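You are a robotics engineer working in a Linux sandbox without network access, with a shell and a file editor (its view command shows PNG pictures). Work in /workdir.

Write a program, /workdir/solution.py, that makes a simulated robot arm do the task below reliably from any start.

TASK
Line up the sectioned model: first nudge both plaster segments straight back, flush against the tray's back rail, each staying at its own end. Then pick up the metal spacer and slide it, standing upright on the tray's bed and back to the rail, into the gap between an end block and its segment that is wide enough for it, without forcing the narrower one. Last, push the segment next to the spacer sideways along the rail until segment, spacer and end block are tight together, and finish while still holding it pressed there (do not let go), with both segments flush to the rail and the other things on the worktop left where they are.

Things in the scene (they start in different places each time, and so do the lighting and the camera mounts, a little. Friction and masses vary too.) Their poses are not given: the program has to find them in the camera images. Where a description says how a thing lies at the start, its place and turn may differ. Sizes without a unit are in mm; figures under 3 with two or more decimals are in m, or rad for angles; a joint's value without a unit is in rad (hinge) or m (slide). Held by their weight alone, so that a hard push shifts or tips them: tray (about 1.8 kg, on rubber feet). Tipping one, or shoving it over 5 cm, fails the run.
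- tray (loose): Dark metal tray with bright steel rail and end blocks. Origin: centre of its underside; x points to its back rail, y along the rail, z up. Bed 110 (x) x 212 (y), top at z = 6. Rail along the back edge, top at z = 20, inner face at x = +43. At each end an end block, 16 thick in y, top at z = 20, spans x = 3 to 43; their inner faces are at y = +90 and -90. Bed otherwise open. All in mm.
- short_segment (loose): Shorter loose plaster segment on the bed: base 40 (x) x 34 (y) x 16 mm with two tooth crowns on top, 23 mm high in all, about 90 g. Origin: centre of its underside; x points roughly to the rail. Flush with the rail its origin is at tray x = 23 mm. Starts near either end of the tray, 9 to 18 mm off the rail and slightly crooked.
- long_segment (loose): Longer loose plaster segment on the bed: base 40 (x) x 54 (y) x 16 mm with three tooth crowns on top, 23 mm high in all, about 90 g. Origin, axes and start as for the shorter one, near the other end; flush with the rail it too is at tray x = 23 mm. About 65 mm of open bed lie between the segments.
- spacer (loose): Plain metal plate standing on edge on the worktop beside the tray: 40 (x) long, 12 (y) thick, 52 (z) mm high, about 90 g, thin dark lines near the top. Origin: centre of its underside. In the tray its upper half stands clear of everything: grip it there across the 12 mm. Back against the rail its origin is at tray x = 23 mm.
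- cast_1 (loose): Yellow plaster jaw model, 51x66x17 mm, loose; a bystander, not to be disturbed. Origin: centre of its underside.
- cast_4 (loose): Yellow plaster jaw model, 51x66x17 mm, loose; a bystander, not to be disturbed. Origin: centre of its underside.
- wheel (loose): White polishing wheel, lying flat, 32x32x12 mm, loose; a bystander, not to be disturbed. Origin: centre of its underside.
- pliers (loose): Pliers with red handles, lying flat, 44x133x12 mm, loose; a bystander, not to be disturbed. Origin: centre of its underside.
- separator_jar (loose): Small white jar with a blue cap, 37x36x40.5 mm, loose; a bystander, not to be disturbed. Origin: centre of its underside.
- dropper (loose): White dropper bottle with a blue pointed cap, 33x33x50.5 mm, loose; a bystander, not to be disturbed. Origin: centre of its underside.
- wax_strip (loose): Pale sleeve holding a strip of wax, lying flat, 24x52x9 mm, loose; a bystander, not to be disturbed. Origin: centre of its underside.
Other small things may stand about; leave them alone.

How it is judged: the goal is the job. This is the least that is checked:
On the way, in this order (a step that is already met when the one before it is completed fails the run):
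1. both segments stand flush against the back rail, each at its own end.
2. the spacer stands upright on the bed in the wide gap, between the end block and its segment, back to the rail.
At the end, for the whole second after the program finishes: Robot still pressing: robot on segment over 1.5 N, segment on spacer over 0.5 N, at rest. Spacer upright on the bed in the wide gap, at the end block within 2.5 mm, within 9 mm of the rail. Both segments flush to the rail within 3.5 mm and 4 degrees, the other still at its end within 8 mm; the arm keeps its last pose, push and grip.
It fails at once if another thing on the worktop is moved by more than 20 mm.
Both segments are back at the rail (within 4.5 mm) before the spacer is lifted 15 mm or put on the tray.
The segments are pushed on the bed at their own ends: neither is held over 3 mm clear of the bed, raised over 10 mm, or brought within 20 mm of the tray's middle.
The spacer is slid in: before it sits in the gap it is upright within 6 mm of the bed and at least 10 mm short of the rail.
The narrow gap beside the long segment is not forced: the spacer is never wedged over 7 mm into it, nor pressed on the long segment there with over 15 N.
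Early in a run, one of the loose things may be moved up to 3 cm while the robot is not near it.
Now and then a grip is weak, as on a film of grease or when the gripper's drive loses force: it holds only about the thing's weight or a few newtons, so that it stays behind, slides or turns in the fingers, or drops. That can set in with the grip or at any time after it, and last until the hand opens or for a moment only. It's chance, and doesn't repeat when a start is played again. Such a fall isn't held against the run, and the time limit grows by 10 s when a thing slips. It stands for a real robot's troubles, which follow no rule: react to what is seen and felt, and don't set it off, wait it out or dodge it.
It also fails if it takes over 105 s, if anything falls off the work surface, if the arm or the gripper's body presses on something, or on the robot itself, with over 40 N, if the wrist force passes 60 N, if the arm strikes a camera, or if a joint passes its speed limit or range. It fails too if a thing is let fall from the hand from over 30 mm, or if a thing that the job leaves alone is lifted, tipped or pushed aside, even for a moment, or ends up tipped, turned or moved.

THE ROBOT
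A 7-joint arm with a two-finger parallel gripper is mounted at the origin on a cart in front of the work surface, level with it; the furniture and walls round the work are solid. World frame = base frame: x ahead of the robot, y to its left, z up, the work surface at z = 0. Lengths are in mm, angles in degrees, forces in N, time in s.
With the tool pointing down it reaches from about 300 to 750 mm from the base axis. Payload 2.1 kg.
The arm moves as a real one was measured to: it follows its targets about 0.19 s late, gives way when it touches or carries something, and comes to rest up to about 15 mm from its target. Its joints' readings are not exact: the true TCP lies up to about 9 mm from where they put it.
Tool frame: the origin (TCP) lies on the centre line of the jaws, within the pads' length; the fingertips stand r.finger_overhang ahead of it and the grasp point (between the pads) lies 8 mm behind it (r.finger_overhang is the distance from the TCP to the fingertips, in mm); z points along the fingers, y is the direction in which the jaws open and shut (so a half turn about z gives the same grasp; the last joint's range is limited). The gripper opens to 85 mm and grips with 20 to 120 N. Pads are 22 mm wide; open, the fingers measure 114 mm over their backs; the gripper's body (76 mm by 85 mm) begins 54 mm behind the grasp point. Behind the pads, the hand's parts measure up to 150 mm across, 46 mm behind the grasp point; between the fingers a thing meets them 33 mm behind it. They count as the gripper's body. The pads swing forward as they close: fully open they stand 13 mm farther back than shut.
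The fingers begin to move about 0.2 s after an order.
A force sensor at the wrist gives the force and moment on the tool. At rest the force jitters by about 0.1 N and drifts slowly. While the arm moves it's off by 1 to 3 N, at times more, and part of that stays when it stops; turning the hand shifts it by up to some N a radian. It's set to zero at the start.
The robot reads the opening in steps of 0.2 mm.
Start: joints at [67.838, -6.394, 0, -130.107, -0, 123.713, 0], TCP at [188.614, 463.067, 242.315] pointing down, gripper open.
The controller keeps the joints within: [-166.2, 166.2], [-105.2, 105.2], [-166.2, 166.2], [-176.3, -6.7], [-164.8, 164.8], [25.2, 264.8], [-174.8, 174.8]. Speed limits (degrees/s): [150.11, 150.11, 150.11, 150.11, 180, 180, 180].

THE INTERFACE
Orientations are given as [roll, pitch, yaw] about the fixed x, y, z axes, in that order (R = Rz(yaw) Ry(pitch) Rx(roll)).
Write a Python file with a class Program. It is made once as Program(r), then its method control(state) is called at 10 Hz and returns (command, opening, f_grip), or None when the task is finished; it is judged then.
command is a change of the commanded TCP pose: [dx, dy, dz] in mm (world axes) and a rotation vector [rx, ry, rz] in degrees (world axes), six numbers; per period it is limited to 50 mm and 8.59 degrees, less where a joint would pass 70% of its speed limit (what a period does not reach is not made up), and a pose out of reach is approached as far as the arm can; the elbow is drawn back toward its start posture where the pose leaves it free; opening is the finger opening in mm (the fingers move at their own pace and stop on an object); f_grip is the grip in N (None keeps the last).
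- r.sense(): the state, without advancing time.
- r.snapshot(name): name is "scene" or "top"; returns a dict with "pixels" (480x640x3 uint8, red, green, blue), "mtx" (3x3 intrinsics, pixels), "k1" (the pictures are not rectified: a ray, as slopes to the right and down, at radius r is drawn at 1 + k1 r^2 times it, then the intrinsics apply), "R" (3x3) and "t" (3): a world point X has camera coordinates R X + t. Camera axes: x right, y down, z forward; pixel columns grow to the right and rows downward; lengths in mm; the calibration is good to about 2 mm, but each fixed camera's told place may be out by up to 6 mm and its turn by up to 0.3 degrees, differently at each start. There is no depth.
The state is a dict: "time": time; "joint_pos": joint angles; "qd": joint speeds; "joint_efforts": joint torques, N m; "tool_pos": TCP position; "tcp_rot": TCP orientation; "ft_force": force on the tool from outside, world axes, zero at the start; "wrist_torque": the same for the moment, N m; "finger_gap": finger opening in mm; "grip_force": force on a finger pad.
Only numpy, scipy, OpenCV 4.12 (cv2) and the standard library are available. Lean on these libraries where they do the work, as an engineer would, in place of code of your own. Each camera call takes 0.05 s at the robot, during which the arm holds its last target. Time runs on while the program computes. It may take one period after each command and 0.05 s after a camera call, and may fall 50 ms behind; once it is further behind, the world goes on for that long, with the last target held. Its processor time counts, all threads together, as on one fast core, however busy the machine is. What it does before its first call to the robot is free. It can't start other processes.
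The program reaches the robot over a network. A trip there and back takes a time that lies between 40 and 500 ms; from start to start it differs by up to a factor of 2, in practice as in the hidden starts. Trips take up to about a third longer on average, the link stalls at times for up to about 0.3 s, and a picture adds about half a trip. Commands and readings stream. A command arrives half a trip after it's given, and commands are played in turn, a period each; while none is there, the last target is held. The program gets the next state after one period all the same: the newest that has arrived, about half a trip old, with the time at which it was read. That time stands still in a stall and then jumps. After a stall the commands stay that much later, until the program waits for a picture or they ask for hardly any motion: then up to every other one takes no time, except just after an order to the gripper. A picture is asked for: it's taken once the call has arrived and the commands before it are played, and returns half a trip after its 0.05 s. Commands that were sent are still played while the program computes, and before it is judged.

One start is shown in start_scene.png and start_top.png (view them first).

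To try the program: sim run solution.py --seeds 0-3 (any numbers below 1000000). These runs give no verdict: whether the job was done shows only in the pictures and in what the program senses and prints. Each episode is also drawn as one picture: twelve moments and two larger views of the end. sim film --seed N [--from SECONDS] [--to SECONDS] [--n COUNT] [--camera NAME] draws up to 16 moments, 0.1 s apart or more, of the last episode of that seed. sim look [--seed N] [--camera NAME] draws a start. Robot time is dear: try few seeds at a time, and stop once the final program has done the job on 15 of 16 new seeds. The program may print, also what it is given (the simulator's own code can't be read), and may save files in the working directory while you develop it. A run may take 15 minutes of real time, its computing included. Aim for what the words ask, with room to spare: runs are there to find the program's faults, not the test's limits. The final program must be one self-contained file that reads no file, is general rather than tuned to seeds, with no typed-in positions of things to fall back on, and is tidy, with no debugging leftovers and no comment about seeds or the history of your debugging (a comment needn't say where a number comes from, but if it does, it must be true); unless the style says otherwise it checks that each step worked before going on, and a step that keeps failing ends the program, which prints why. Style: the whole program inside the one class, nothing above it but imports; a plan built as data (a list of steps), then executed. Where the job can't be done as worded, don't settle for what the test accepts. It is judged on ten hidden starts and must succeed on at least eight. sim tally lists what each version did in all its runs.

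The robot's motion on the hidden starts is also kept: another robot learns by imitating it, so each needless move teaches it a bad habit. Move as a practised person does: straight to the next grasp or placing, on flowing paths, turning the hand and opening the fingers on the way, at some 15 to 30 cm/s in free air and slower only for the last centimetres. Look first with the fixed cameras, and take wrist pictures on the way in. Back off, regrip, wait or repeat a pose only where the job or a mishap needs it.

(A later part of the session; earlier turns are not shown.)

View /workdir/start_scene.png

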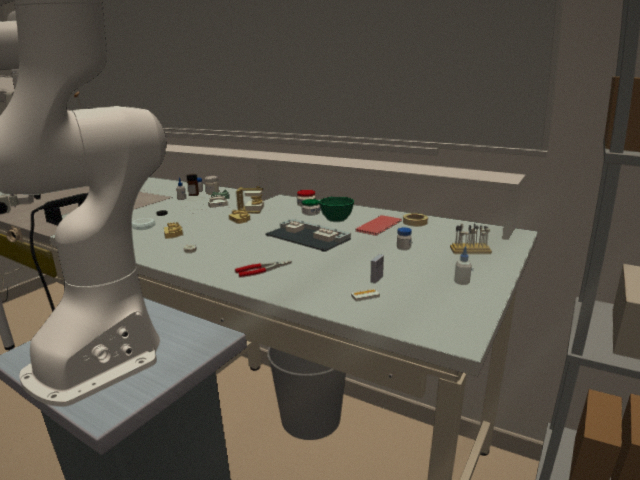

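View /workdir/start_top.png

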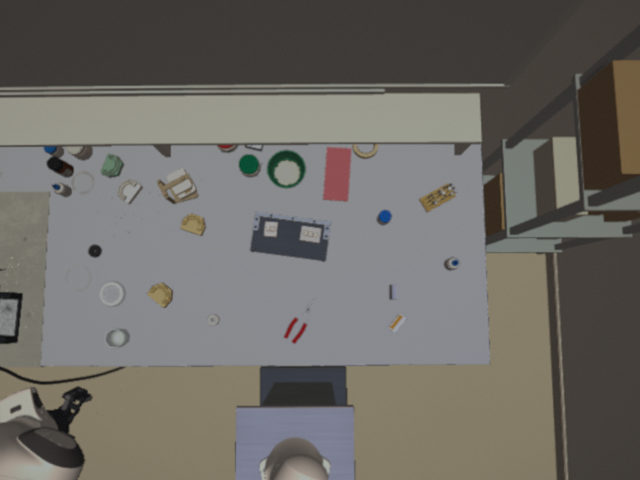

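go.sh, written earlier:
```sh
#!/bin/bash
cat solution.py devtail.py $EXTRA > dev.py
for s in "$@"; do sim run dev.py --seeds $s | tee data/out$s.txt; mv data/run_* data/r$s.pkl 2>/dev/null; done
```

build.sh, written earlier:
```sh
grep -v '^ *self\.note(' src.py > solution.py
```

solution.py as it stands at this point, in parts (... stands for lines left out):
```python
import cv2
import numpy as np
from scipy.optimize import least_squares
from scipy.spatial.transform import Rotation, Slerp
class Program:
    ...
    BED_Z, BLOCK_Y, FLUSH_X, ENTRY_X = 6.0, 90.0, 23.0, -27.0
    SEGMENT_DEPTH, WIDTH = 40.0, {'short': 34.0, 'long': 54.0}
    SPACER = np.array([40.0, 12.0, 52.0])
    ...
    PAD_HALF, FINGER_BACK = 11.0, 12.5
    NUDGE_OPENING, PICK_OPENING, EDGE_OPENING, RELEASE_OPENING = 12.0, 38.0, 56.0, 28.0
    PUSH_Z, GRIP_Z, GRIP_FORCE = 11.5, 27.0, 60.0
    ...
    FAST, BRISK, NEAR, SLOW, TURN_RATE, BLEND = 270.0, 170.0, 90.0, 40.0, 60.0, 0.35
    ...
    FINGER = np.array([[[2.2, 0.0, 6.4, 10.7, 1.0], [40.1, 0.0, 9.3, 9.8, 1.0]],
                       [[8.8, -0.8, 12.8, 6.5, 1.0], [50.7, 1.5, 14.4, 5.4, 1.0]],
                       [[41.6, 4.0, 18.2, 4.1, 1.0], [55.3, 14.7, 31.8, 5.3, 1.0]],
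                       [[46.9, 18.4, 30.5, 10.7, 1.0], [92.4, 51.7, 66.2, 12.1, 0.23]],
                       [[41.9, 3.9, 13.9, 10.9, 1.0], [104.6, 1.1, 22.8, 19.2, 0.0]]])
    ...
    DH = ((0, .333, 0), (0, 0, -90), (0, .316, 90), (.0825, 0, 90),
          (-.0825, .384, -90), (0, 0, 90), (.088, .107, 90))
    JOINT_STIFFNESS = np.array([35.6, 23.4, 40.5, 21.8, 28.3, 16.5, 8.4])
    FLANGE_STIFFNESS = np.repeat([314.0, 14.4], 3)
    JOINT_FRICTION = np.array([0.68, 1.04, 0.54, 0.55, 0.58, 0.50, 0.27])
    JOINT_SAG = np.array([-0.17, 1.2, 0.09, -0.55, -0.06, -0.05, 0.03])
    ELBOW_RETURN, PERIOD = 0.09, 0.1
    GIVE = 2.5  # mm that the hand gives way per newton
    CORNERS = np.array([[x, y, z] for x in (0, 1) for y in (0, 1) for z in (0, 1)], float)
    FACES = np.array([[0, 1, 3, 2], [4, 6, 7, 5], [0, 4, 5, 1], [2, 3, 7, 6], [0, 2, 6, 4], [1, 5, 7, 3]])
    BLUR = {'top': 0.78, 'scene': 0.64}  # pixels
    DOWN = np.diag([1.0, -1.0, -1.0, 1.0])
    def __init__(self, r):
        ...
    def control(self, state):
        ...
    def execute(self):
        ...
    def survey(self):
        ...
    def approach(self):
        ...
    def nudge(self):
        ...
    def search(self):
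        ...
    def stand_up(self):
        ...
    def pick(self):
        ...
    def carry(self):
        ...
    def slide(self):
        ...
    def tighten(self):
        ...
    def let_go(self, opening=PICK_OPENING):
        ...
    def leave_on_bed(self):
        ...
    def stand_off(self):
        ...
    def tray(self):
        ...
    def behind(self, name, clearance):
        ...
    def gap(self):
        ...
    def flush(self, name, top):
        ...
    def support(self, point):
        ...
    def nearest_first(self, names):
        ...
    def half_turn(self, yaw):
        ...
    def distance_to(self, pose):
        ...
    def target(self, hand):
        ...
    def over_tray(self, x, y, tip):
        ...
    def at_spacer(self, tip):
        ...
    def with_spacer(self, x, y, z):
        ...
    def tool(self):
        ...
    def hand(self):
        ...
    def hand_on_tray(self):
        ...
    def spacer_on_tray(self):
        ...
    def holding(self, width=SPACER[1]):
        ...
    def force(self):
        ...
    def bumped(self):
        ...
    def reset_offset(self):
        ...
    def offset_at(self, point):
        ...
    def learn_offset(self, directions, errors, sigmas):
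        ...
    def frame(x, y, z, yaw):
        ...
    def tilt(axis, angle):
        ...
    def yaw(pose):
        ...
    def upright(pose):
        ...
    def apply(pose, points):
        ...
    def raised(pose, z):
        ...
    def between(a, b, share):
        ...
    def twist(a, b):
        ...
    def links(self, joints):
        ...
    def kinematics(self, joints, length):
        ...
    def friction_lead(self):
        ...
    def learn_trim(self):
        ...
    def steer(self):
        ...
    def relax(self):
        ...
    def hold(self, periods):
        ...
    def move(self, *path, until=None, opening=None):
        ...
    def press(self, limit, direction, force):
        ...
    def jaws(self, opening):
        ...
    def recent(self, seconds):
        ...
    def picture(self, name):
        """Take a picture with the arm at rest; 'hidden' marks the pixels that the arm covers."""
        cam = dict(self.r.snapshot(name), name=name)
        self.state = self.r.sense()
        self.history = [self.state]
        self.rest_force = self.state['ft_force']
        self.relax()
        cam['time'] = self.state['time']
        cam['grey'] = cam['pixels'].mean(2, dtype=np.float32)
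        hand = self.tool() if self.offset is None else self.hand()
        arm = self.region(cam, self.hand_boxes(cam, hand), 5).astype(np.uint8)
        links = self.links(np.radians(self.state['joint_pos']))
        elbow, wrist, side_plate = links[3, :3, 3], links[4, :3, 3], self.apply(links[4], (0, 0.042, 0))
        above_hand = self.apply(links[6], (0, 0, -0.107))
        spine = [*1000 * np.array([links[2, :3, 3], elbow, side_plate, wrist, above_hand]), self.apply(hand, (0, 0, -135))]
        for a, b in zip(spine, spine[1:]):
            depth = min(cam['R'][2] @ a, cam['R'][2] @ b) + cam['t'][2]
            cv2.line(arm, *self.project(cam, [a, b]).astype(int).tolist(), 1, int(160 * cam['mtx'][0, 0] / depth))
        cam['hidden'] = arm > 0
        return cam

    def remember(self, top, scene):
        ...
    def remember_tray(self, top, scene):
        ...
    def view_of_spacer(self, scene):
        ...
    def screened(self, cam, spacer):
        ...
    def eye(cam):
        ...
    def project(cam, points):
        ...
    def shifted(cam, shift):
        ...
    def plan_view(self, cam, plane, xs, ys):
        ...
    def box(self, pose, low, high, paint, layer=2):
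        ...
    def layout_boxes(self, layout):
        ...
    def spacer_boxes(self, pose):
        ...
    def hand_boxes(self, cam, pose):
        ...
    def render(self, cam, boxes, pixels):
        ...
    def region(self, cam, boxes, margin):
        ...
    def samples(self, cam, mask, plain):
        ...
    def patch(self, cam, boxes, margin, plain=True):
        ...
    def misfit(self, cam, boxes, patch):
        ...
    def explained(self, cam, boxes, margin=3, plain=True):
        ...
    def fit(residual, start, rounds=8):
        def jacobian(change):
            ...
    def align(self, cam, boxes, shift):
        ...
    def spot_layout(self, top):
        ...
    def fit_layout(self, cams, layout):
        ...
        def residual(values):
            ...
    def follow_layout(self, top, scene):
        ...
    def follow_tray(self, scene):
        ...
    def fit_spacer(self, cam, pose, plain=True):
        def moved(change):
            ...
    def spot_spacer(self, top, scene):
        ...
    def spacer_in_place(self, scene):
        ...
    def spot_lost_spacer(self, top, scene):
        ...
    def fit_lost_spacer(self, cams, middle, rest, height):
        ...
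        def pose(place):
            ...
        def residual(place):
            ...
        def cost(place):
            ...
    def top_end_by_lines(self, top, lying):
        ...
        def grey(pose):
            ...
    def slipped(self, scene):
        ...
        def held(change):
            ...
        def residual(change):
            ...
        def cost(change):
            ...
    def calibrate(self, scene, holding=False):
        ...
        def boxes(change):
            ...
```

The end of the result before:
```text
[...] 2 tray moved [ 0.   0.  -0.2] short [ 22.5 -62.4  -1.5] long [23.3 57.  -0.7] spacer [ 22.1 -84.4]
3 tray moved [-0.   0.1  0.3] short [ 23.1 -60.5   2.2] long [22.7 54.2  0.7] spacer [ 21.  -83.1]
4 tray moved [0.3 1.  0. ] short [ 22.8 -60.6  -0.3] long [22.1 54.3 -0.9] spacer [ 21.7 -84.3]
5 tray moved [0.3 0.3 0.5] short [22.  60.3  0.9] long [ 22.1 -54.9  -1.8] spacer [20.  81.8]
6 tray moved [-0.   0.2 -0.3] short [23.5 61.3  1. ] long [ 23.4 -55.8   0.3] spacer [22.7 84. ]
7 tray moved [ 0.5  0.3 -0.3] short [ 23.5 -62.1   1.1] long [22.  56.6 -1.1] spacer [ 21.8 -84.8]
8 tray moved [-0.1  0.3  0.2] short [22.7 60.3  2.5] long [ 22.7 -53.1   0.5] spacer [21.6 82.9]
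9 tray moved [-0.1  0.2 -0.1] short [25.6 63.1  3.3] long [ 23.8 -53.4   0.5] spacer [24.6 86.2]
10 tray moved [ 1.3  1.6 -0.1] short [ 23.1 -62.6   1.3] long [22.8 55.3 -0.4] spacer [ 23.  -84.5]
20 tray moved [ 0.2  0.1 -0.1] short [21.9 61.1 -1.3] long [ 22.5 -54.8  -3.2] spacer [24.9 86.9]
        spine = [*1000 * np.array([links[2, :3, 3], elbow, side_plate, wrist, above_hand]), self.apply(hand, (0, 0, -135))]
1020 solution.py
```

```bash
cd /workdir; python3 - <<'E'
s=open('src.py').read()
a=s.index("        links = self.links(np.radians(self.state['joint_pos']))\n        elbow");b=s.index("        for a, b in zip(spine")
s=s[:a]+"""        links = self.links(np.radians(self.state['joint_pos']))
        side_plate, above_hand = self.apply(links[4], (0, 0.042, 0)), self.apply(links[6], (0, 0, -0.107))
        spine = list(1000 * np.array([links[2, :3, 3], links[3, :3, 3], side_plate, links[4, :3, 3], above_hand]))
        spine.append(self.apply(hand, (0, 0, -135)))
"""+s[b:]
open('src.py','w').write(s)
E
sh build.sh; grep -o 'def [a-z_]*' solution.py | sort | uniq -d; sed -n 50,345p solution.py; sim run solution.py --seeds 100-103
```

```text
def cost
def residual

    def __init__(self, r):
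        cv2.setNumThreads(1)
        self.r = r
        # A step returns None when it has worked, or else (why not, the step to go on from).
        self.plan = [
            {'name': 'survey', 'do': self.survey, 'tries': 3},
            {'name': 'approach', 'do': self.approach, 'tries': 3},
            {'name': 'nudge', 'do': self.nudge, 'tries': 3},
            {'name': 'search', 'do': self.search, 'tries': 2, 'mishap_only': True},
            {'name': 'stand up', 'do': self.stand_up, 'tries': 3, 'mishap_only': True},
            {'name': 'pick', 'do': self.pick, 'tries': 4},
            {'name': 'carry', 'do': self.carry, 'tries': 4},
            {'name': 'slide', 'do': self.slide, 'tries': 5},
            {'name': 'tighten', 'do': self.tighten, 'tries': 2},
        ]
        self.state = r.sense()
        self.history = [self.state]
        self.rest_force = self.state['ft_force']
        self.opening = self.state['finger_gap']

        self.goal = self.sent = self.tool()
        self.trail = [self.goal]
        self.joints = np.radians(self.state['joint_pos'])
        self.tool_length = np.linalg.norm(self.goal[:3, 3] / 1000 - self.links(self.joints)[-1, :3, 3])
        self.sliding = np.zeros(7)
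        self.trim = np.zeros(3)
        self.delay = 6  # periods from a command to the state that shows it

        self.layout = self.spacer = self.held = self.centre = self.free_spot = self.side = None
        self.tray_shift = self.spacer_shift = self.offset = self.offset_cov = None
        self.backdrop, self.to_nudge, self.sidesteps = {}, [], []
        self.script = self.execute()

    def control(self, state):
        if state['time'] > self.state['time']:
            self.state = state
            self.history = self.history[-10:] + [state]
        return next(self.script, None)

    def execute(self):
        names = [step['name'] for step in self.plan]
        failures = dict.fromkeys(names, 0)
        index, mishap = 0, False
        while index < len(self.plan):
            step = self.plan[index]
            if step.get('mishap_only') and not mishap:
                index += 1
                continue
            mishap = step.get('mishap_only', False)
            trouble = yield from step['do']()
            if trouble is None:
                index += 1
                continue
            reason, resume = trouble
            failures[step['name']] += 1
            if resume is None or failures[step['name']] >= step['tries']:
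                print(f"Giving up at step '{step['name']}': {reason}.")
                return
            print(f"Step '{step['name']}': {reason}; going on from '{resume}'.")
            index, mishap = names.index(resume), True

    # ------------------------------------------------------------------ steps

    def survey(self):
        """Find the tray, the segments and the spacer, and bring the two cameras into agreement."""
        top, scene = self.picture('top'), self.picture('scene')
        trip = (scene['time'] - top['time'] - 0.05) / 1.5
        self.delay = int(np.clip((trip + 0.35) / self.PERIOD, 4, 9))
        layout = self.spot_layout(top)
        if layout is None:
            yield from self.hold(5)
            return 'the tray with its two segments is not in view', 'survey'
        self.layout = self.fit_layout([top], layout)
        self.tray_shift = self.align(scene, self.layout_boxes(self.layout), np.zeros(2))
        self.spacer = self.spot_spacer(top, self.shifted(scene, self.tray_shift))
        if self.spacer is None:
            yield from self.hold(5)
            return 'the spacer is not in view', 'survey'
        self.spacer_shift = self.align(scene, self.spacer_boxes(self.spacer), self.tray_shift)
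        self.free_spot = self.spacer[:2, 3]
        self.side = np.sign(self.layout['short'][1])
        self.reset_offset()
        self.to_nudge = self.nearest_first(self.WIDTH)
        self.remember(top, scene)

    def approach(self):
        """Go over the first segment; there, see where the hand truly is and whether anything has moved."""
        self.opening = self.NUDGE_OPENING
        hover = self.over_tray(*self.behind(self.to_nudge[0], 13), 48)
        path = [(hover, self.BRISK)]
        if self.distance_to(hover) > 60:
            path.insert(0, (self.raised(self.between(self.goal, hover, 0.8), hover[2, 3] + 45), self.FAST))
        yield from self.move(*path)
        yield from self.hold(1)
        top, scene = self.picture('top'), self.picture('scene')
        at_tray = self.shifted(scene, self.tray_shift)
        if not self.calibrate(at_tray):
            return 'the hand cannot be made out', 'approach'
        self.layout = self.follow_layout(top, at_tray)
        if self.explained(at_tray, self.layout_boxes(self.layout)) < 0.8:
            yield from self.stand_off()
            return 'the tray is no longer as it was seen', 'survey'
        if not self.spacer_in_place(scene):
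            spacer = self.spot_spacer(top, self.view_of_spacer(scene))
            if spacer is not None:
                self.spacer = spacer
                self.remember(top, scene)

    def nudge(self):
        """Push each segment straight back with the fingertips until the rail is felt."""
        back = self.tray()[:3, 0]
        stop = self.FLUSH_X - self.SEGMENT_DEPTH / 2 - self.PAD_HALF
        while self.to_nudge:
            name = self.to_nudge[0]
            hand = self.hand_on_tray()
            if hand[2] > 30:
                x, y = self.behind(name, 13)
                path = [(self.over_tray(x, y, 36), self.NEAR)]
            else:
                x, y = self.behind(name, 9)
                x = min(x, hand[0] - 10)
                path = [(self.over_tray(x, hand[1], self.PUSH_Z + 3), self.NEAR),
                        (self.over_tray(x, y + 0.15 * (hand[1] - y), self.PUSH_Z + 3), self.BRISK)]
            yield from self.move(*path, (self.over_tray(x, y, self.PUSH_Z), 60),
                                 (self.over_tray(stop + 2, y, self.PUSH_Z), self.SLOW), until=self.bumped)
            firm = yield from self.press(self.over_tray(stop + 12, y, self.PUSH_Z), back, 2.0)
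            error = stop - self.hand_on_tray()[0]
            if not firm or error > 12:
                self.relax()
                yield from self.move((self.over_tray(x, y, 48), self.NEAR))
                return f'the {name} segment did not come up against the rail', 'approach'
            self.learn_offset([back], [error], [0.4])
            self.layout[name] = np.array([self.FLUSH_X, y, 0.0])
            self.to_nudge.pop(0)

    def search(self):
        """Find a lost spacer, standing or lying; if the arm hides it, draw the arm back and look again."""
        for drawn_back in (False, True):
            if drawn_back:
                yield from self.stand_off()
            top, scene = self.picture('top'), self.picture('scene')
            spacer = self.spot_lost_spacer(top, scene)
            if spacer is None:
                continue
            if self.upright(spacer) or not top['hidden'][self.region(top, self.spacer_boxes(spacer), 0)].any():
                self.spacer = spacer
                return None
        return 'the spacer is nowhere to be seen', 'search'

    def stand_up(self):
        """Take a spacer that lies flat by its edges, the hand leaning over it, and turn it on to its foot."""
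        if self.upright(self.spacer):
            return None
        heading = np.degrees(np.arctan2(self.spacer[1, 2], self.spacer[0, 2]))
        tip = self.apply(self.spacer, (0, 0, 29)) + (0, 0, 3)
        lean = self.frame(*tip, heading) @ self.tilt('y', 40)
        grasp = self.target(lean @ self.frame(0, 0, self.r.finger_overhang, self.half_turn(heading)) @ self.DOWN)
        self.opening = self.EDGE_OPENING
        yield from self.move((self.raised(grasp, grasp[2, 3] + 80), self.FAST),
                             (self.raised(grasp, grasp[2, 3] + 20), self.NEAR), (grasp, self.SLOW), until=self.bumped)
        yield from self.hold(2)
        yield from self.jaws(0.0)
        if not self.holding(self.SPACER[0]):
            yield from self.let_go(self.EDGE_OPENING)
            return 'the fingers did not close on the lying spacer', 'search'
        held = np.linalg.inv(self.hand()) @ self.spacer
        held[1, 3] = 0
        standing = self.frame(*self.free_spot, 0, self.yaw(self.spacer))
        place = self.target(standing @ np.linalg.inv(held))
        z = place[2, 3]
        yield from self.move((self.raised(self.goal, z + 35), self.NEAR), (self.raised(place, z + 35), self.BRISK),
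                             (self.raised(place, z + 10), 60), (self.raised(place, z - 6), 25),
                             until=lambda: not self.holding(self.SPACER[0]))
        yield from self.hold(self.delay)
        kept = self.holding(self.SPACER[0])
        self.spacer = standing
        yield from self.let_go(self.EDGE_OPENING)
        return None if kept else ('the spacer slipped out while being turned', 'search')

    def pick(self):
        """Go over the spacer, make sure from there that both segments are flush, and grip its upper half."""
        hover = self.at_spacer(self.SPACER[2] + 20)
        path = [(hover, self.BRISK)]
        if self.distance_to(hover) > 60:
            path[:0] = [(self.raised(self.between(self.goal, hover, share), hover[2, 3] + 12), self.FAST)
                        for share in (0.3, 0.8)]
        hand = self.hand_on_tray()
        if hand[2] < 25:
            path.insert(0, (self.over_tray(hand[0] - 8, hand[1], 45), 130))
        yield from self.move(*path, opening=(self.PICK_OPENING, len(path) // 2))
        yield from self.hold(1)
        top, scene = self.picture('top'), self.picture('scene')
        self.remember_tray(top, scene)
        self.calibrate(self.view_of_spacer(scene))
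        if not self.spacer_in_place(scene):
            spacer = self.spot_lost_spacer(top, scene)
            if spacer is None or not self.upright(spacer) or np.linalg.norm((spacer - self.spacer)[:3, 3]) > 45:
                return 'the spacer is not where it stood', 'search'
            self.spacer = spacer
        if not self.support(self.spacer[:3, 3]):
            self.layout = self.fit_layout([top, self.shifted(scene, self.tray_shift)], self.layout)
            self.to_nudge = self.nearest_first(name for name in self.WIDTH if not self.flush(name, top))
            if self.to_nudge:
                return 'a segment is not flush with the rail', 'approach'
            if self.gap()[1] < self.SPACER[1] + 1:
                return 'neither gap is wide enough for the spacer', None
        clear = yield from self.move((self.at_spacer(self.SPACER[2] + 10), 60), (self.at_spacer(self.GRIP_Z), 70),
                                     until=self.bumped)
        yield from self.hold(1)
        if clear:
            yield from self.jaws(0.0)
        if not self.holding():
            yield from self.let_go()
            return 'the fingers did not close on the spacer', 'pick'
        x, _, z = self.apply(np.linalg.inv(self.hand()), self.spacer[:3, 3])
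        self.held = self.frame(x, 0, z, 0) @ self.DOWN

    def carry(self):
        """Bring the spacer in front of the wide gap, just over the bed, and see how it sits in the fingers."""
        y = self.gap()[0]
        start = self.spacer_on_tray()
        if abs(start[1] - y) < 5 and self.support(self.spacer[:3, 3]):
            return None
        lift = self.goal[2, 3] + 36
        side = np.sign(start[1] - y)
        path = [(self.raised(self.goal, lift), 110)]
        if abs(start[1]) > 140 and start[1] * y < 0:
            path.append((self.raised(self.with_spacer(self.ENTRY_X - 5, 115 * side, 0), lift), 220))
        path += [(self.raised(self.with_spacer(self.ENTRY_X - 4, y + 22 * side, 0), lift - 4), 220),
                 (self.with_spacer(self.ENTRY_X, y, self.BED_Z + 9), 80)]
        yield from self.move(*path, until=lambda: not self.holding())
        yield from self.hold(3)
        scene = self.shifted(self.picture('scene'), self.tray_shift) if self.holding() else None
        if not self.holding():
            yield from self.let_go()
            return 'the spacer slipped out of the fingers', 'search'
        self.calibrate(scene, holding=True)
        if self.slipped(scene):
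            yield from self.move((self.with_spacer(self.ENTRY_X, y, self.BED_Z), 30))
            yield from self.press(self.with_spacer(self.ENTRY_X, y, self.BED_Z - 8), np.array([0, 0, -1.0]), 1.5)
            yield from self.leave_on_bed()
            return 'the spacer has moved in the fingers', 'pick'

    def slide(self):
        """Stand the spacer on the bed and slide it through the gap until the rail is felt."""
        back, middle = self.tray()[:3, 0], self.gap()[0]
        x, _, height = self.spacer_on_tray()
        y, z = middle + (self.sidesteps.pop(0) if self.sidesteps else 0), self.BED_Z - 1
        end = self.FLUSH_X + 1
        path = [(self.with_spacer(min(x + ahead, end), y, level), speed) for ahead, level, speed in
                ((1, min(height, z + 3), 30), (4, z, 20), (13, z, 20), (np.inf, z, 32))]
        yield from self.move(*path, until=lambda: not self.holding() or
                             self.force() @ back < -2.2 and self.spacer_on_tray()[2] < z + 3)
        firm = self.holding() and (yield from self.press(self.with_spacer(end + 4, y, z), back, 1.8))
        self.relax()
        if firm and self.holding() and abs(self.spacer_on_tray()[0] - self.FLUSH_X) < 4:
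            return None
        yield from self.hold(3)
        scene = self.shifted(self.picture('scene'), self.tray_shift)
        if not self.holding():
            yield from self.let_go()
            return 'the spacer slipped out of the fingers', 'search'
        self.calibrate(scene, holding=True)
        self.follow_tray(scene)
        slipped = self.slipped(scene)
        x, y, _ = self.spacer_on_tray()
        if x > self.FLUSH_X - 4:
            print('The rail was not felt where expected, but the spacer is seen to stand at it.')
            return None
        if slipped:
            yield from self.leave_on_bed()
            return 'the spacer has moved in the fingers', 'pick'
        towards = 1 if middle > y else -1
        self.sidesteps = self.sidesteps or [1.5 * towards, -3.0 * towards, 4.0 * towards]
        yield from self.move((self.with_spacer(self.ENTRY_X, y, self.BED_Z + 2), self.SLOW))
        yield from self.hold(self.delay)
        return 'the spacer caught on its way into the gap', 'slide'

    def tighten(self):
        """Let go, step over the short segment and press it along the rail against the spacer."""
        hand = self.hand_on_tray()
        x, over = self.FLUSH_X - 1.5, self.BED_Z + self.SPACER[2] + 16
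        start = self.layout['short'][1] - self.side * (self.WIDTH['short'] / 2 + self.FINGER_BACK + 10)
        tight = self.side * (self.BLOCK_Y - self.SPACER[1] - self.WIDTH['short'] - self.FINGER_BACK)
        if self.holding():
            self.opening = self.RELEASE_OPENING
            yield from self.hold(3)
        yield from self.move((self.over_tray(hand[0], hand[1], over), 110), (self.over_tray(x, start, over - 6), 150),
                             (self.over_tray(x, start, 28), 110), (self.over_tray(x, start, self.PUSH_Z), 55),
                             (self.over_tray(x + 1, tight + 3 * self.side, self.PUSH_Z), 30),
                             opening=(0.0, 1), until=self.bumped)
        along = self.side * self.tray()[:3, 1]
        firm = yield from self.press(self.over_tray(x + 1, tight + 6 * self.side, self.PUSH_Z), along, 3.2)
        yield from self.hold(self.delay)
        error = self.side * (self.hand_on_tray()[1] - tight)
seed 100: ran (32.56 s, 0.63 s of it while the program computed)
  peaks (forces smoothed over 0.04 s; joint_speed as a share of its limit): {'wrist_N': 5.05, 'joint_speed': 0.35}
  printed:
    Step 'carry': the spacer has moved in the fingers; going on from 'pick'.
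    Done: pressing with 4.9 N, -0.8 mm from where a tight row is expected to stop the hand.
seed 101: ran (42.3 s, 1.47 s of it while the program computed)
  peaks (forces smoothed over 0.04 s; joint_speed as a share of its limit): {'wrist_N': 4.19, 'joint_speed': 0.15}
  printed:
    Step 'carry': the spacer has moved in the fingers; going on from 'pick'.
    Step 'pick': the spacer is not where it stood; going on from 'search'.
    Step 'pick': the fingers did not close on the spacer; going on from 'pick'.
    Step 'pick': the fingers did not close on the spacer; going on from 'pick'.
    Giving up at step 'pick': the fingers did not close on the spacer.
seed 102: ran (32.84 s, 0.72 s of it while the program computed)
  peaks (forces smoothed over 0.04 s; joint_speed as a share of its limit): {'wrist_N': 8.48, 'joint_speed': 0.39}
  printed:
    Step 'pick': a segment is not flush with the rail; going on from 'approach'.
    Done: pressing with 3.8 N, -0.3 mm from where a tight row is expected to stop the hand.
seed 103: ran (29.16 s, 0.68 s of it while the program computed)
  peaks (forces smoothed over 0.04 s; joint_speed as a share of its limit): {'wrist_N': 5.7, 'joint_speed': 0.2}
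  printed:
    The rail was not felt where expected, but the spacer is seen to stand at it.
    Done: pressing with 4.6 N, -0.9 mm from where a tight row is expected to stop the hand.
seed 100 drawn, picture: /workdir/pics/film_44_100.png
seed 101 drawn, picture: /workdir/pics/film_44_101.png
seed 102 drawn, picture: /workdir/pics/film_44_102.png
seed 103 drawn, picture: /workdir/pics/film_44_103.png
4 run
```

```bash
cd /workdir; sim film --seed 101 --from 14 --to 31 --n 16 --camera scene; cp pics/film_44_101.png f101.png; python3 -c "
import cv2,glob,os
f=max(glob.glob('pics/part*'),key=os.path.getmtime);a=cv2.imread(f);print(a.shape)
t=[cv2.resize(a[r*225+80:r*225+150,c*300+110:c*300+210],None,fx=4.5,fy=4.5,interpolation=cv2.INTER_CUBIC) for r in range(4) for c in range(4)]
cv2.imwrite('z.png',cv2.vconcat([cv2.hconcat(t[i:i+4]) for i in range(0,16,4)]))"
```

View /workdir/z.png

View /workdir/f101.png

```text
picture: /workdir/pics/part_1_101.png
(900, 1200, 3)
```

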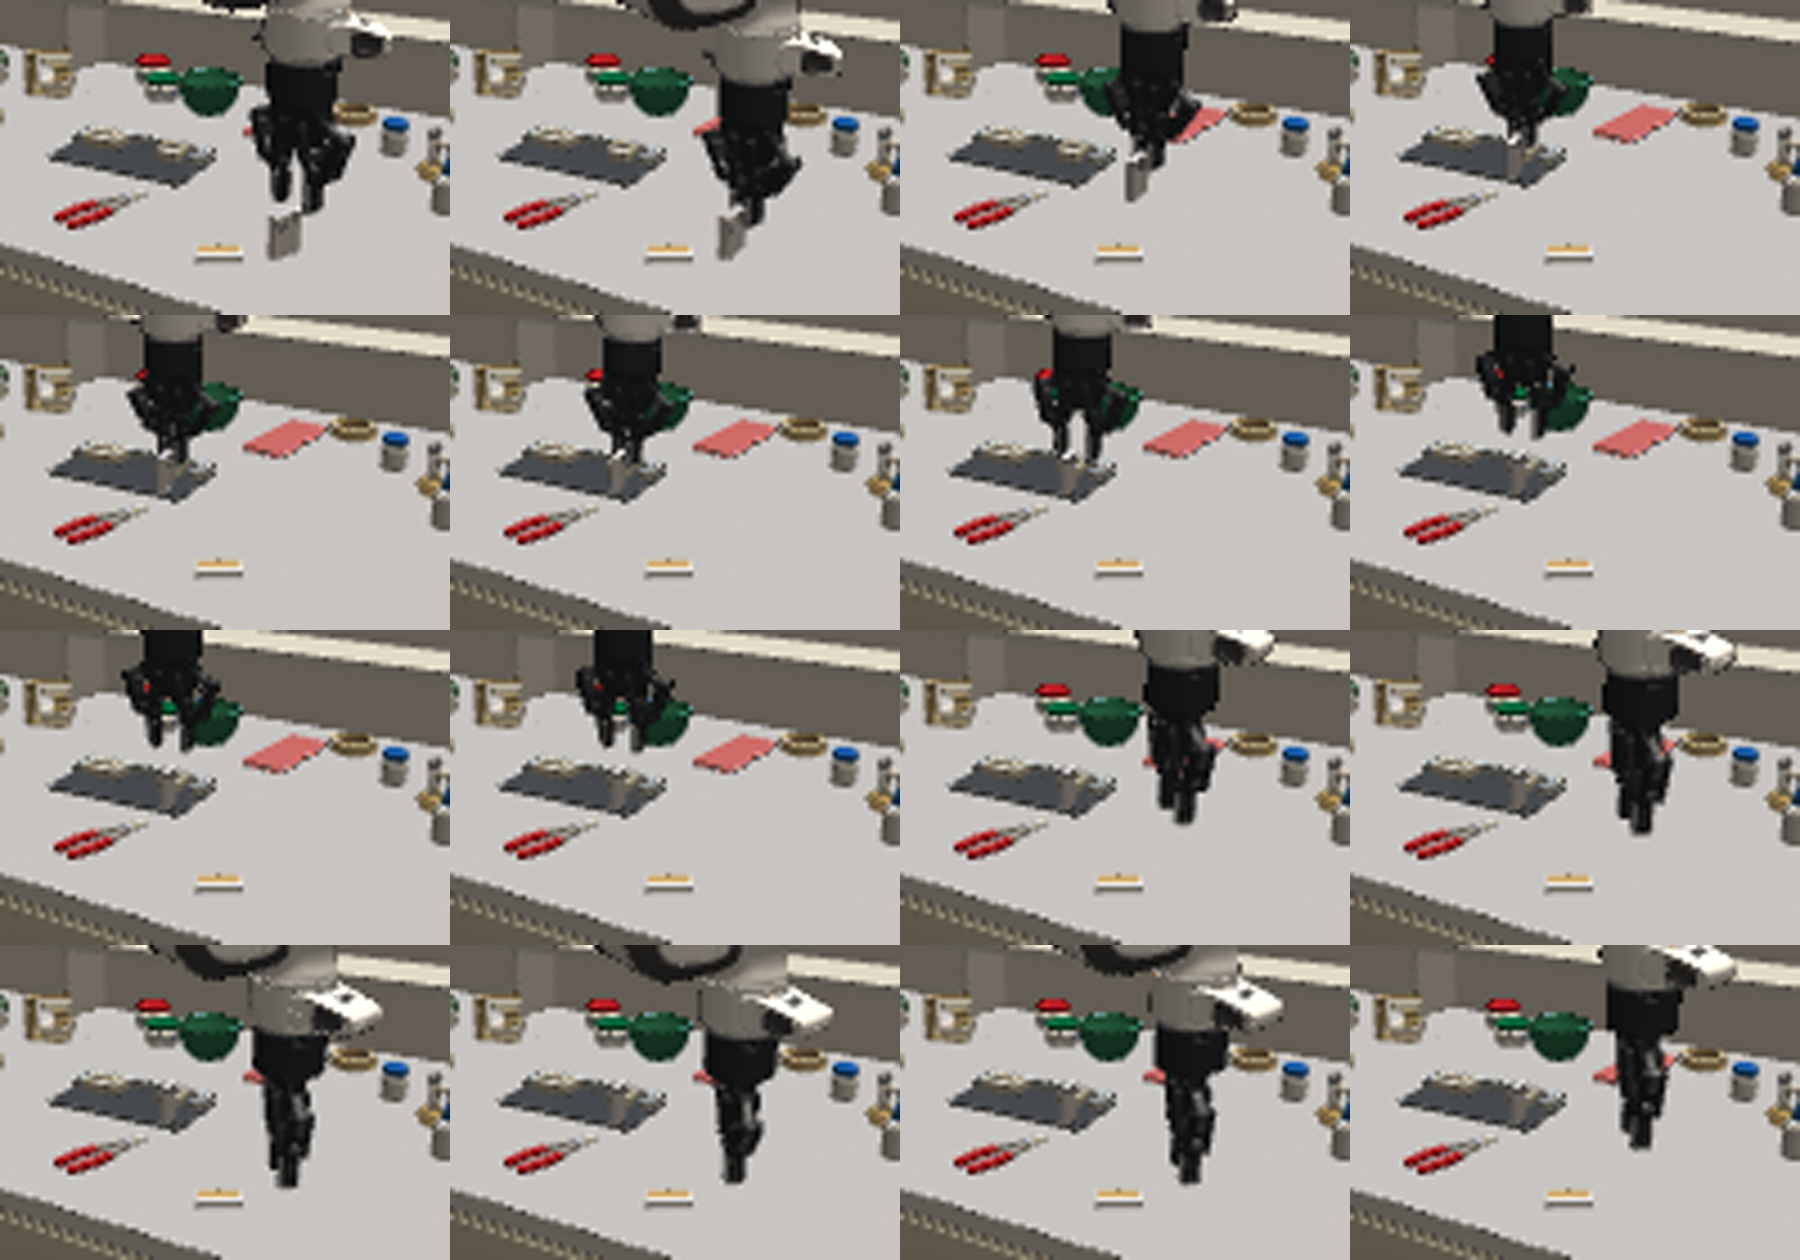

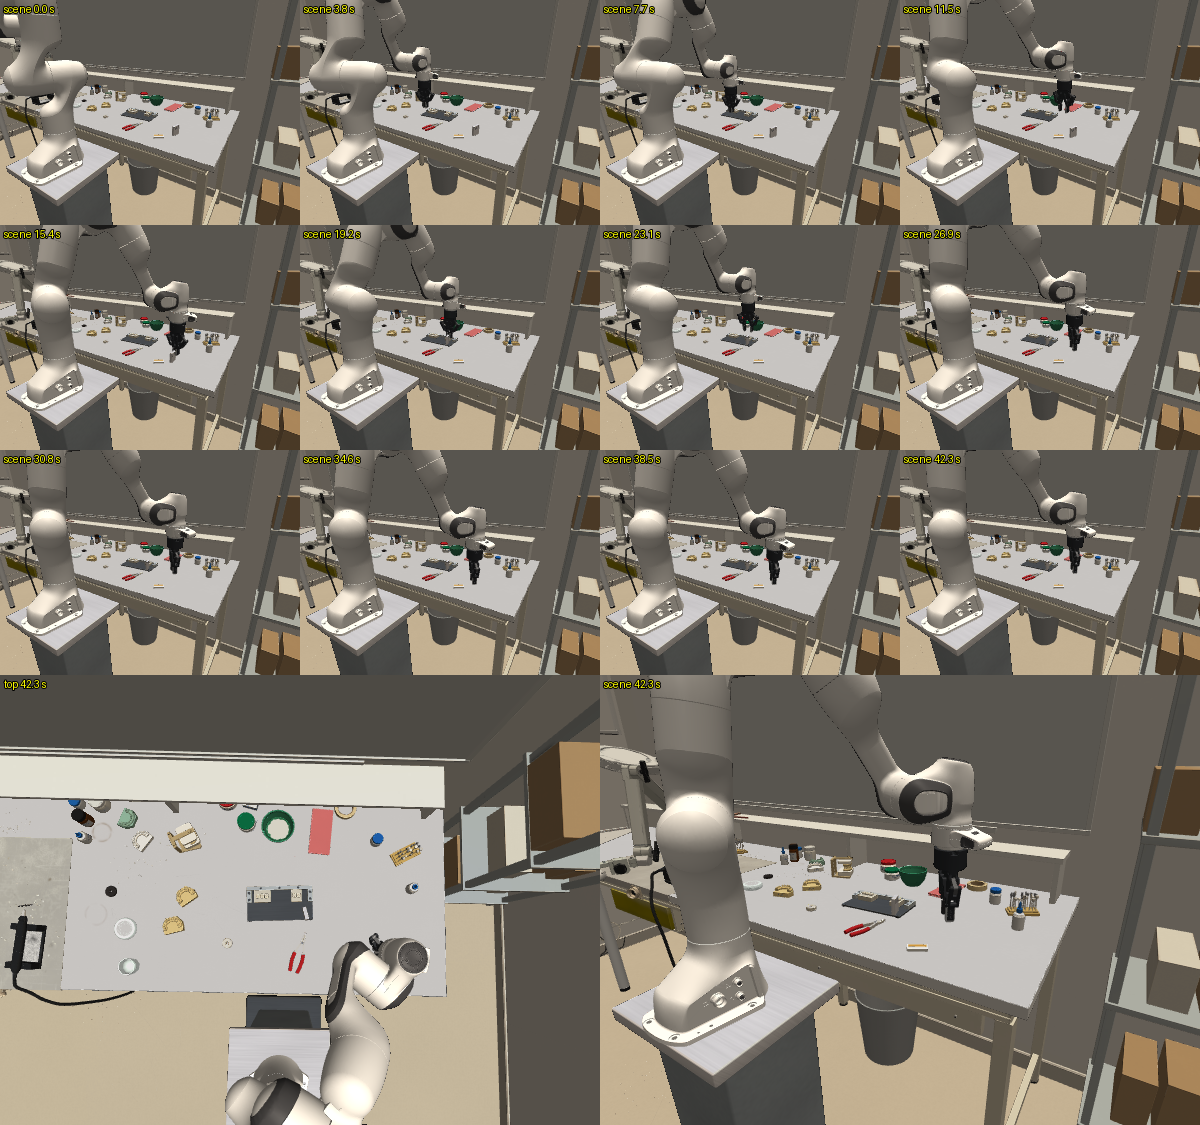

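```bash
cd /workdir; cat > f_stop.py <<'E'
    def control(s, st):
        if st['time'] > 25: s.dump(); return None
        return super().control(st)
E
sed -i 's/^    def control(s, st):\n        if st//' f_stop.py; printf '\n_B2 = Program\nclass Program(_B2):\n' | cat - f_stop.py > f_stop2.py; EXTRA=f_stop2.py ./go.sh 101 100 102 | grep -v -e picture -e offset
```

```text
seed 101: ran (26.64 s, 1.11 s of it while the program computed)
  peaks (forces smoothed over 0.04 s; joint_speed as a share of its limit): {'wrist_N': 4.08, 'joint_speed': 0.15}
  printed:
    0.0 STEP survey
    0.7 layout {'tray': '[547.6   8.7   2.6]', 'long': '[ 7.8 56.   0.5]', 'short': '[ 14.1 -55.7  -1.4]'} [ 424.1 -297.3    0. ] -19.40 [-7.6  2.2] [-7.5  0.5]
    0.7 STEP approach
    4.6 hand seen [-5.4  0.4] 8.14 54.42
    4.6 tray explained 0.98
    4.6 spacer change 0.95 [-24.9   1.7] 1.18
    4.6 STEP nudge
    7.2 nudged long True -0.75 [-7.3 56.5 13.2] [-2.3 -0.1  1.7]
    9.8 nudged short True 0.73 [ -8.7 -54.9  13. ] [-2.1 -0.1  1.4]
    9.8 STEP pick
    12.8 hand seen [-0.9  0.2] 12.22 61.01
    12.8 spacer change 0.84 [-2.6  0. ] 37.16
    12.8 layout {'tray': '[547.9   8.7   2.7]', 'long': '[23.  55.6  1.2]', 'short': '[ 22.8 -54.3  -0.9]'} ['-80.67', '18.67']
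    15.0 gripped 10.35 56.98 [ 1.1 -0.2 -0.2]
    15.0 STEP carry
    17.8 hand seen [0.7 0.5] 8.27 56.06
    17.8 in hand [-9.3  2.7 -5. ] 447.59 742.08
    Step 'carry': the spacer has moved in the fingers; going on from 'pick'.
    21.0 STEP pick
    22.5 hand seen [-0.3  0.5] 8.10 54.44
    22.5 spacer change 0.96 [-11.5  -2.2] 14.94
    22.5 lost candidate [ 393.5 -295.7  -47.4] 0.00 52.00 1750756.33 0.99
    22.5 lost candidate [ 437.2 -274.5  -50.8] 0.00 12.00 1459165.01 0.83
    22.5 lost candidate [514.8 -73.7  17.6] 6.00 52.00 227361.75 0.93
    22.5 lost candidate [555.4 -43.8 -34.6] 6.00 12.00 137849.61 0.59
    Step 'pick': the spacer is not where it stood; going on from 'search'.
    22.5 STEP search
    23.5 lost candidate [ 393.3 -295.9  -47.3] 0.00 52.00 1746995.56 0.99
    23.5 lost candidate [ 437.  -274.6  -50.5] 0.00 12.00 1451955.76 0.83
    23.5 lost candidate [514.9 -73.7  17.8] 6.00 52.00 224946.10 0.93
    23.5 lost candidate [554.9 -43.7 -33.8] 6.00 12.00 138501.94 0.59
    23.5 found [ 393.3 -295.9    0. ] [  0.   0. 100.]
    23.5 STEP stand up
    23.5 STEP pick
1 run
seed 100: ran (26.65 s, 0.6 s of it while the program computed)
  peaks (forces smoothed over 0.04 s; joint_speed as a share of its limit): {'wrist_N': 3.56, 'joint_speed': 0.35}
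  printed:
    0.0 STEP survey
    0.6 layout {'tray': '[588.6  77.4 -13.1]', 'long': '[ 11.4 -54.8  -1.3]', 'short': '[14.1 55.5  3.9]'} [ 513.  -325.7    0. ] 34.28 [-2.  -5.1] [-4.8 -6.2]
    0.6 STEP approach
    4.4 hand seen [-0.3 -2.4] 9.98 61.92
    4.4 tray explained 0.97
    4.4 spacer change 0.97 [0.7 0.3] -2.33
    4.4 STEP nudge
    6.8 nudged short True -3.66 [-4.3 55.8 13.2] [-2.4  0.2  0.9]
    9.2 nudged long True 1.56 [ -9.6 -54.6  13.3] [-2.4  0.1  1.9]
    9.2 STEP pick
    12.3 hand seen [-0.8  0.9] 14.27 65.90
    12.3 spacer change 0.34 [ 1.3 22.7] 55.07
    12.3 lost candidate [ 526.  -306.2   32.1] 0.00 52.00 2245579.99 0.99
    12.3 lost candidate [ 559.9 -296.3  -91.6] 0.00 12.00 1049794.70 0.47
    12.3 layout {'tray': '[588.8  77.4 -13.1]', 'long': '[ 22.9 -53.8  -0.1]', 'short': '[22.9 54.8 -0.1]'} ['80.88', '18.24']
    14.7 gripped 10.76 61.60 [ 1.5 -0.2 -0.7]
    14.7 STEP carry
    18.5 hand seen [ 0.6 -0.4] 7.50 50.54
    18.5 in hand [-5.3  0.6  2. ] 366.08 741.43
    Step 'carry': the spacer has moved in the fingers; going on from 'pick'.
    21.3 STEP pick
    22.6 hand seen [0.2 0.1] 11.45 38.63
    22.6 spacer change 0.99 [-0.3 -0.3] 6.65
    24.6 gripped 10.76 62.09 [ 1.2  0.1 -0.7]
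    24.6 STEP carry
    24.6 STEP slide
1 run
seed 102: ran (26.72 s, 0.69 s of it while the program computed)
  peaks (forces smoothed over 0.04 s; joint_speed as a share of its limit): {'wrist_N': 8.5, 'joint_speed': 0.39}
  printed:
    0.0 STEP survey
    0.9 layout {'tray': '[517.3  -7.3  -5.7]', 'long': '[11.  55.7 -0.7]', 'short': '[ 13.5 -55.3  -0.4]'} [ 499.  -258.6    0. ] 23.19 [-0.7  3.7] [0.3 4.4]
    0.9 STEP approach
    5.0 hand seen [-5.   3.8] 8.92 55.93
    5.0 tray explained 0.98
    5.0 spacer change 0.97 [-24.6  -2.6] 4.07
    5.0 STEP nudge
    7.2 nudged long True 3.80 [-11.8  56.1  13.6] [-3.3  0.3  1.5]
    7.5 nudged short True 0.04 [-8.  59.7 11.9] [-5.1  0.2  5.5]
    7.5 STEP pick
    10.7 hand seen [1. 0.] 14.92 53.06
    10.7 spacer change 0.97 [ 0.1 -0. ] 0.01
    10.7 layout {'tray': '[517.2  -7.3  -5.8]', 'long': '[23.2 56.9 -0.1]', 'short': '[ 13.9 -55.3   0.1]'} ['-81.15', '17.71']
    Step 'pick': a segment is not flush with the rail; going on from 'approach'.
    10.7 STEP approach
    13.6 hand seen [ 0.8 -0.1] 9.60 50.78
    13.6 tray explained 0.98
    13.6 spacer change 0.98 [0.2 0.1] -0.03
    13.6 STEP nudge
    16.0 nudged short True -0.09 [ -7.9 -55.7  13.4] [-2.9 -0.9  1.8]
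    16.0 STEP pick
    18.8 hand seen [-0.  -0.1] 13.33 53.07
    18.8 spacer change 0.98 [0.2 0.1] -0.02
    18.8 layout {'tray': '[517.2  -7.3  -5.8]', 'long': '[23.2 56.9 -0.1]', 'short': '[ 23.  -55.6  -1.2]'} ['-81.31', '17.38']
    21.0 gripped 10.76 61.29 [ 1.1 -0.3  0.5]
    21.0 STEP carry
    23.7 hand seen [ 0.5 -0.4] 9.61 54.69
    23.7 in hand [-0.4  0.1  0.1] 315.07 316.06
    23.7 STEP slide
1 run
```

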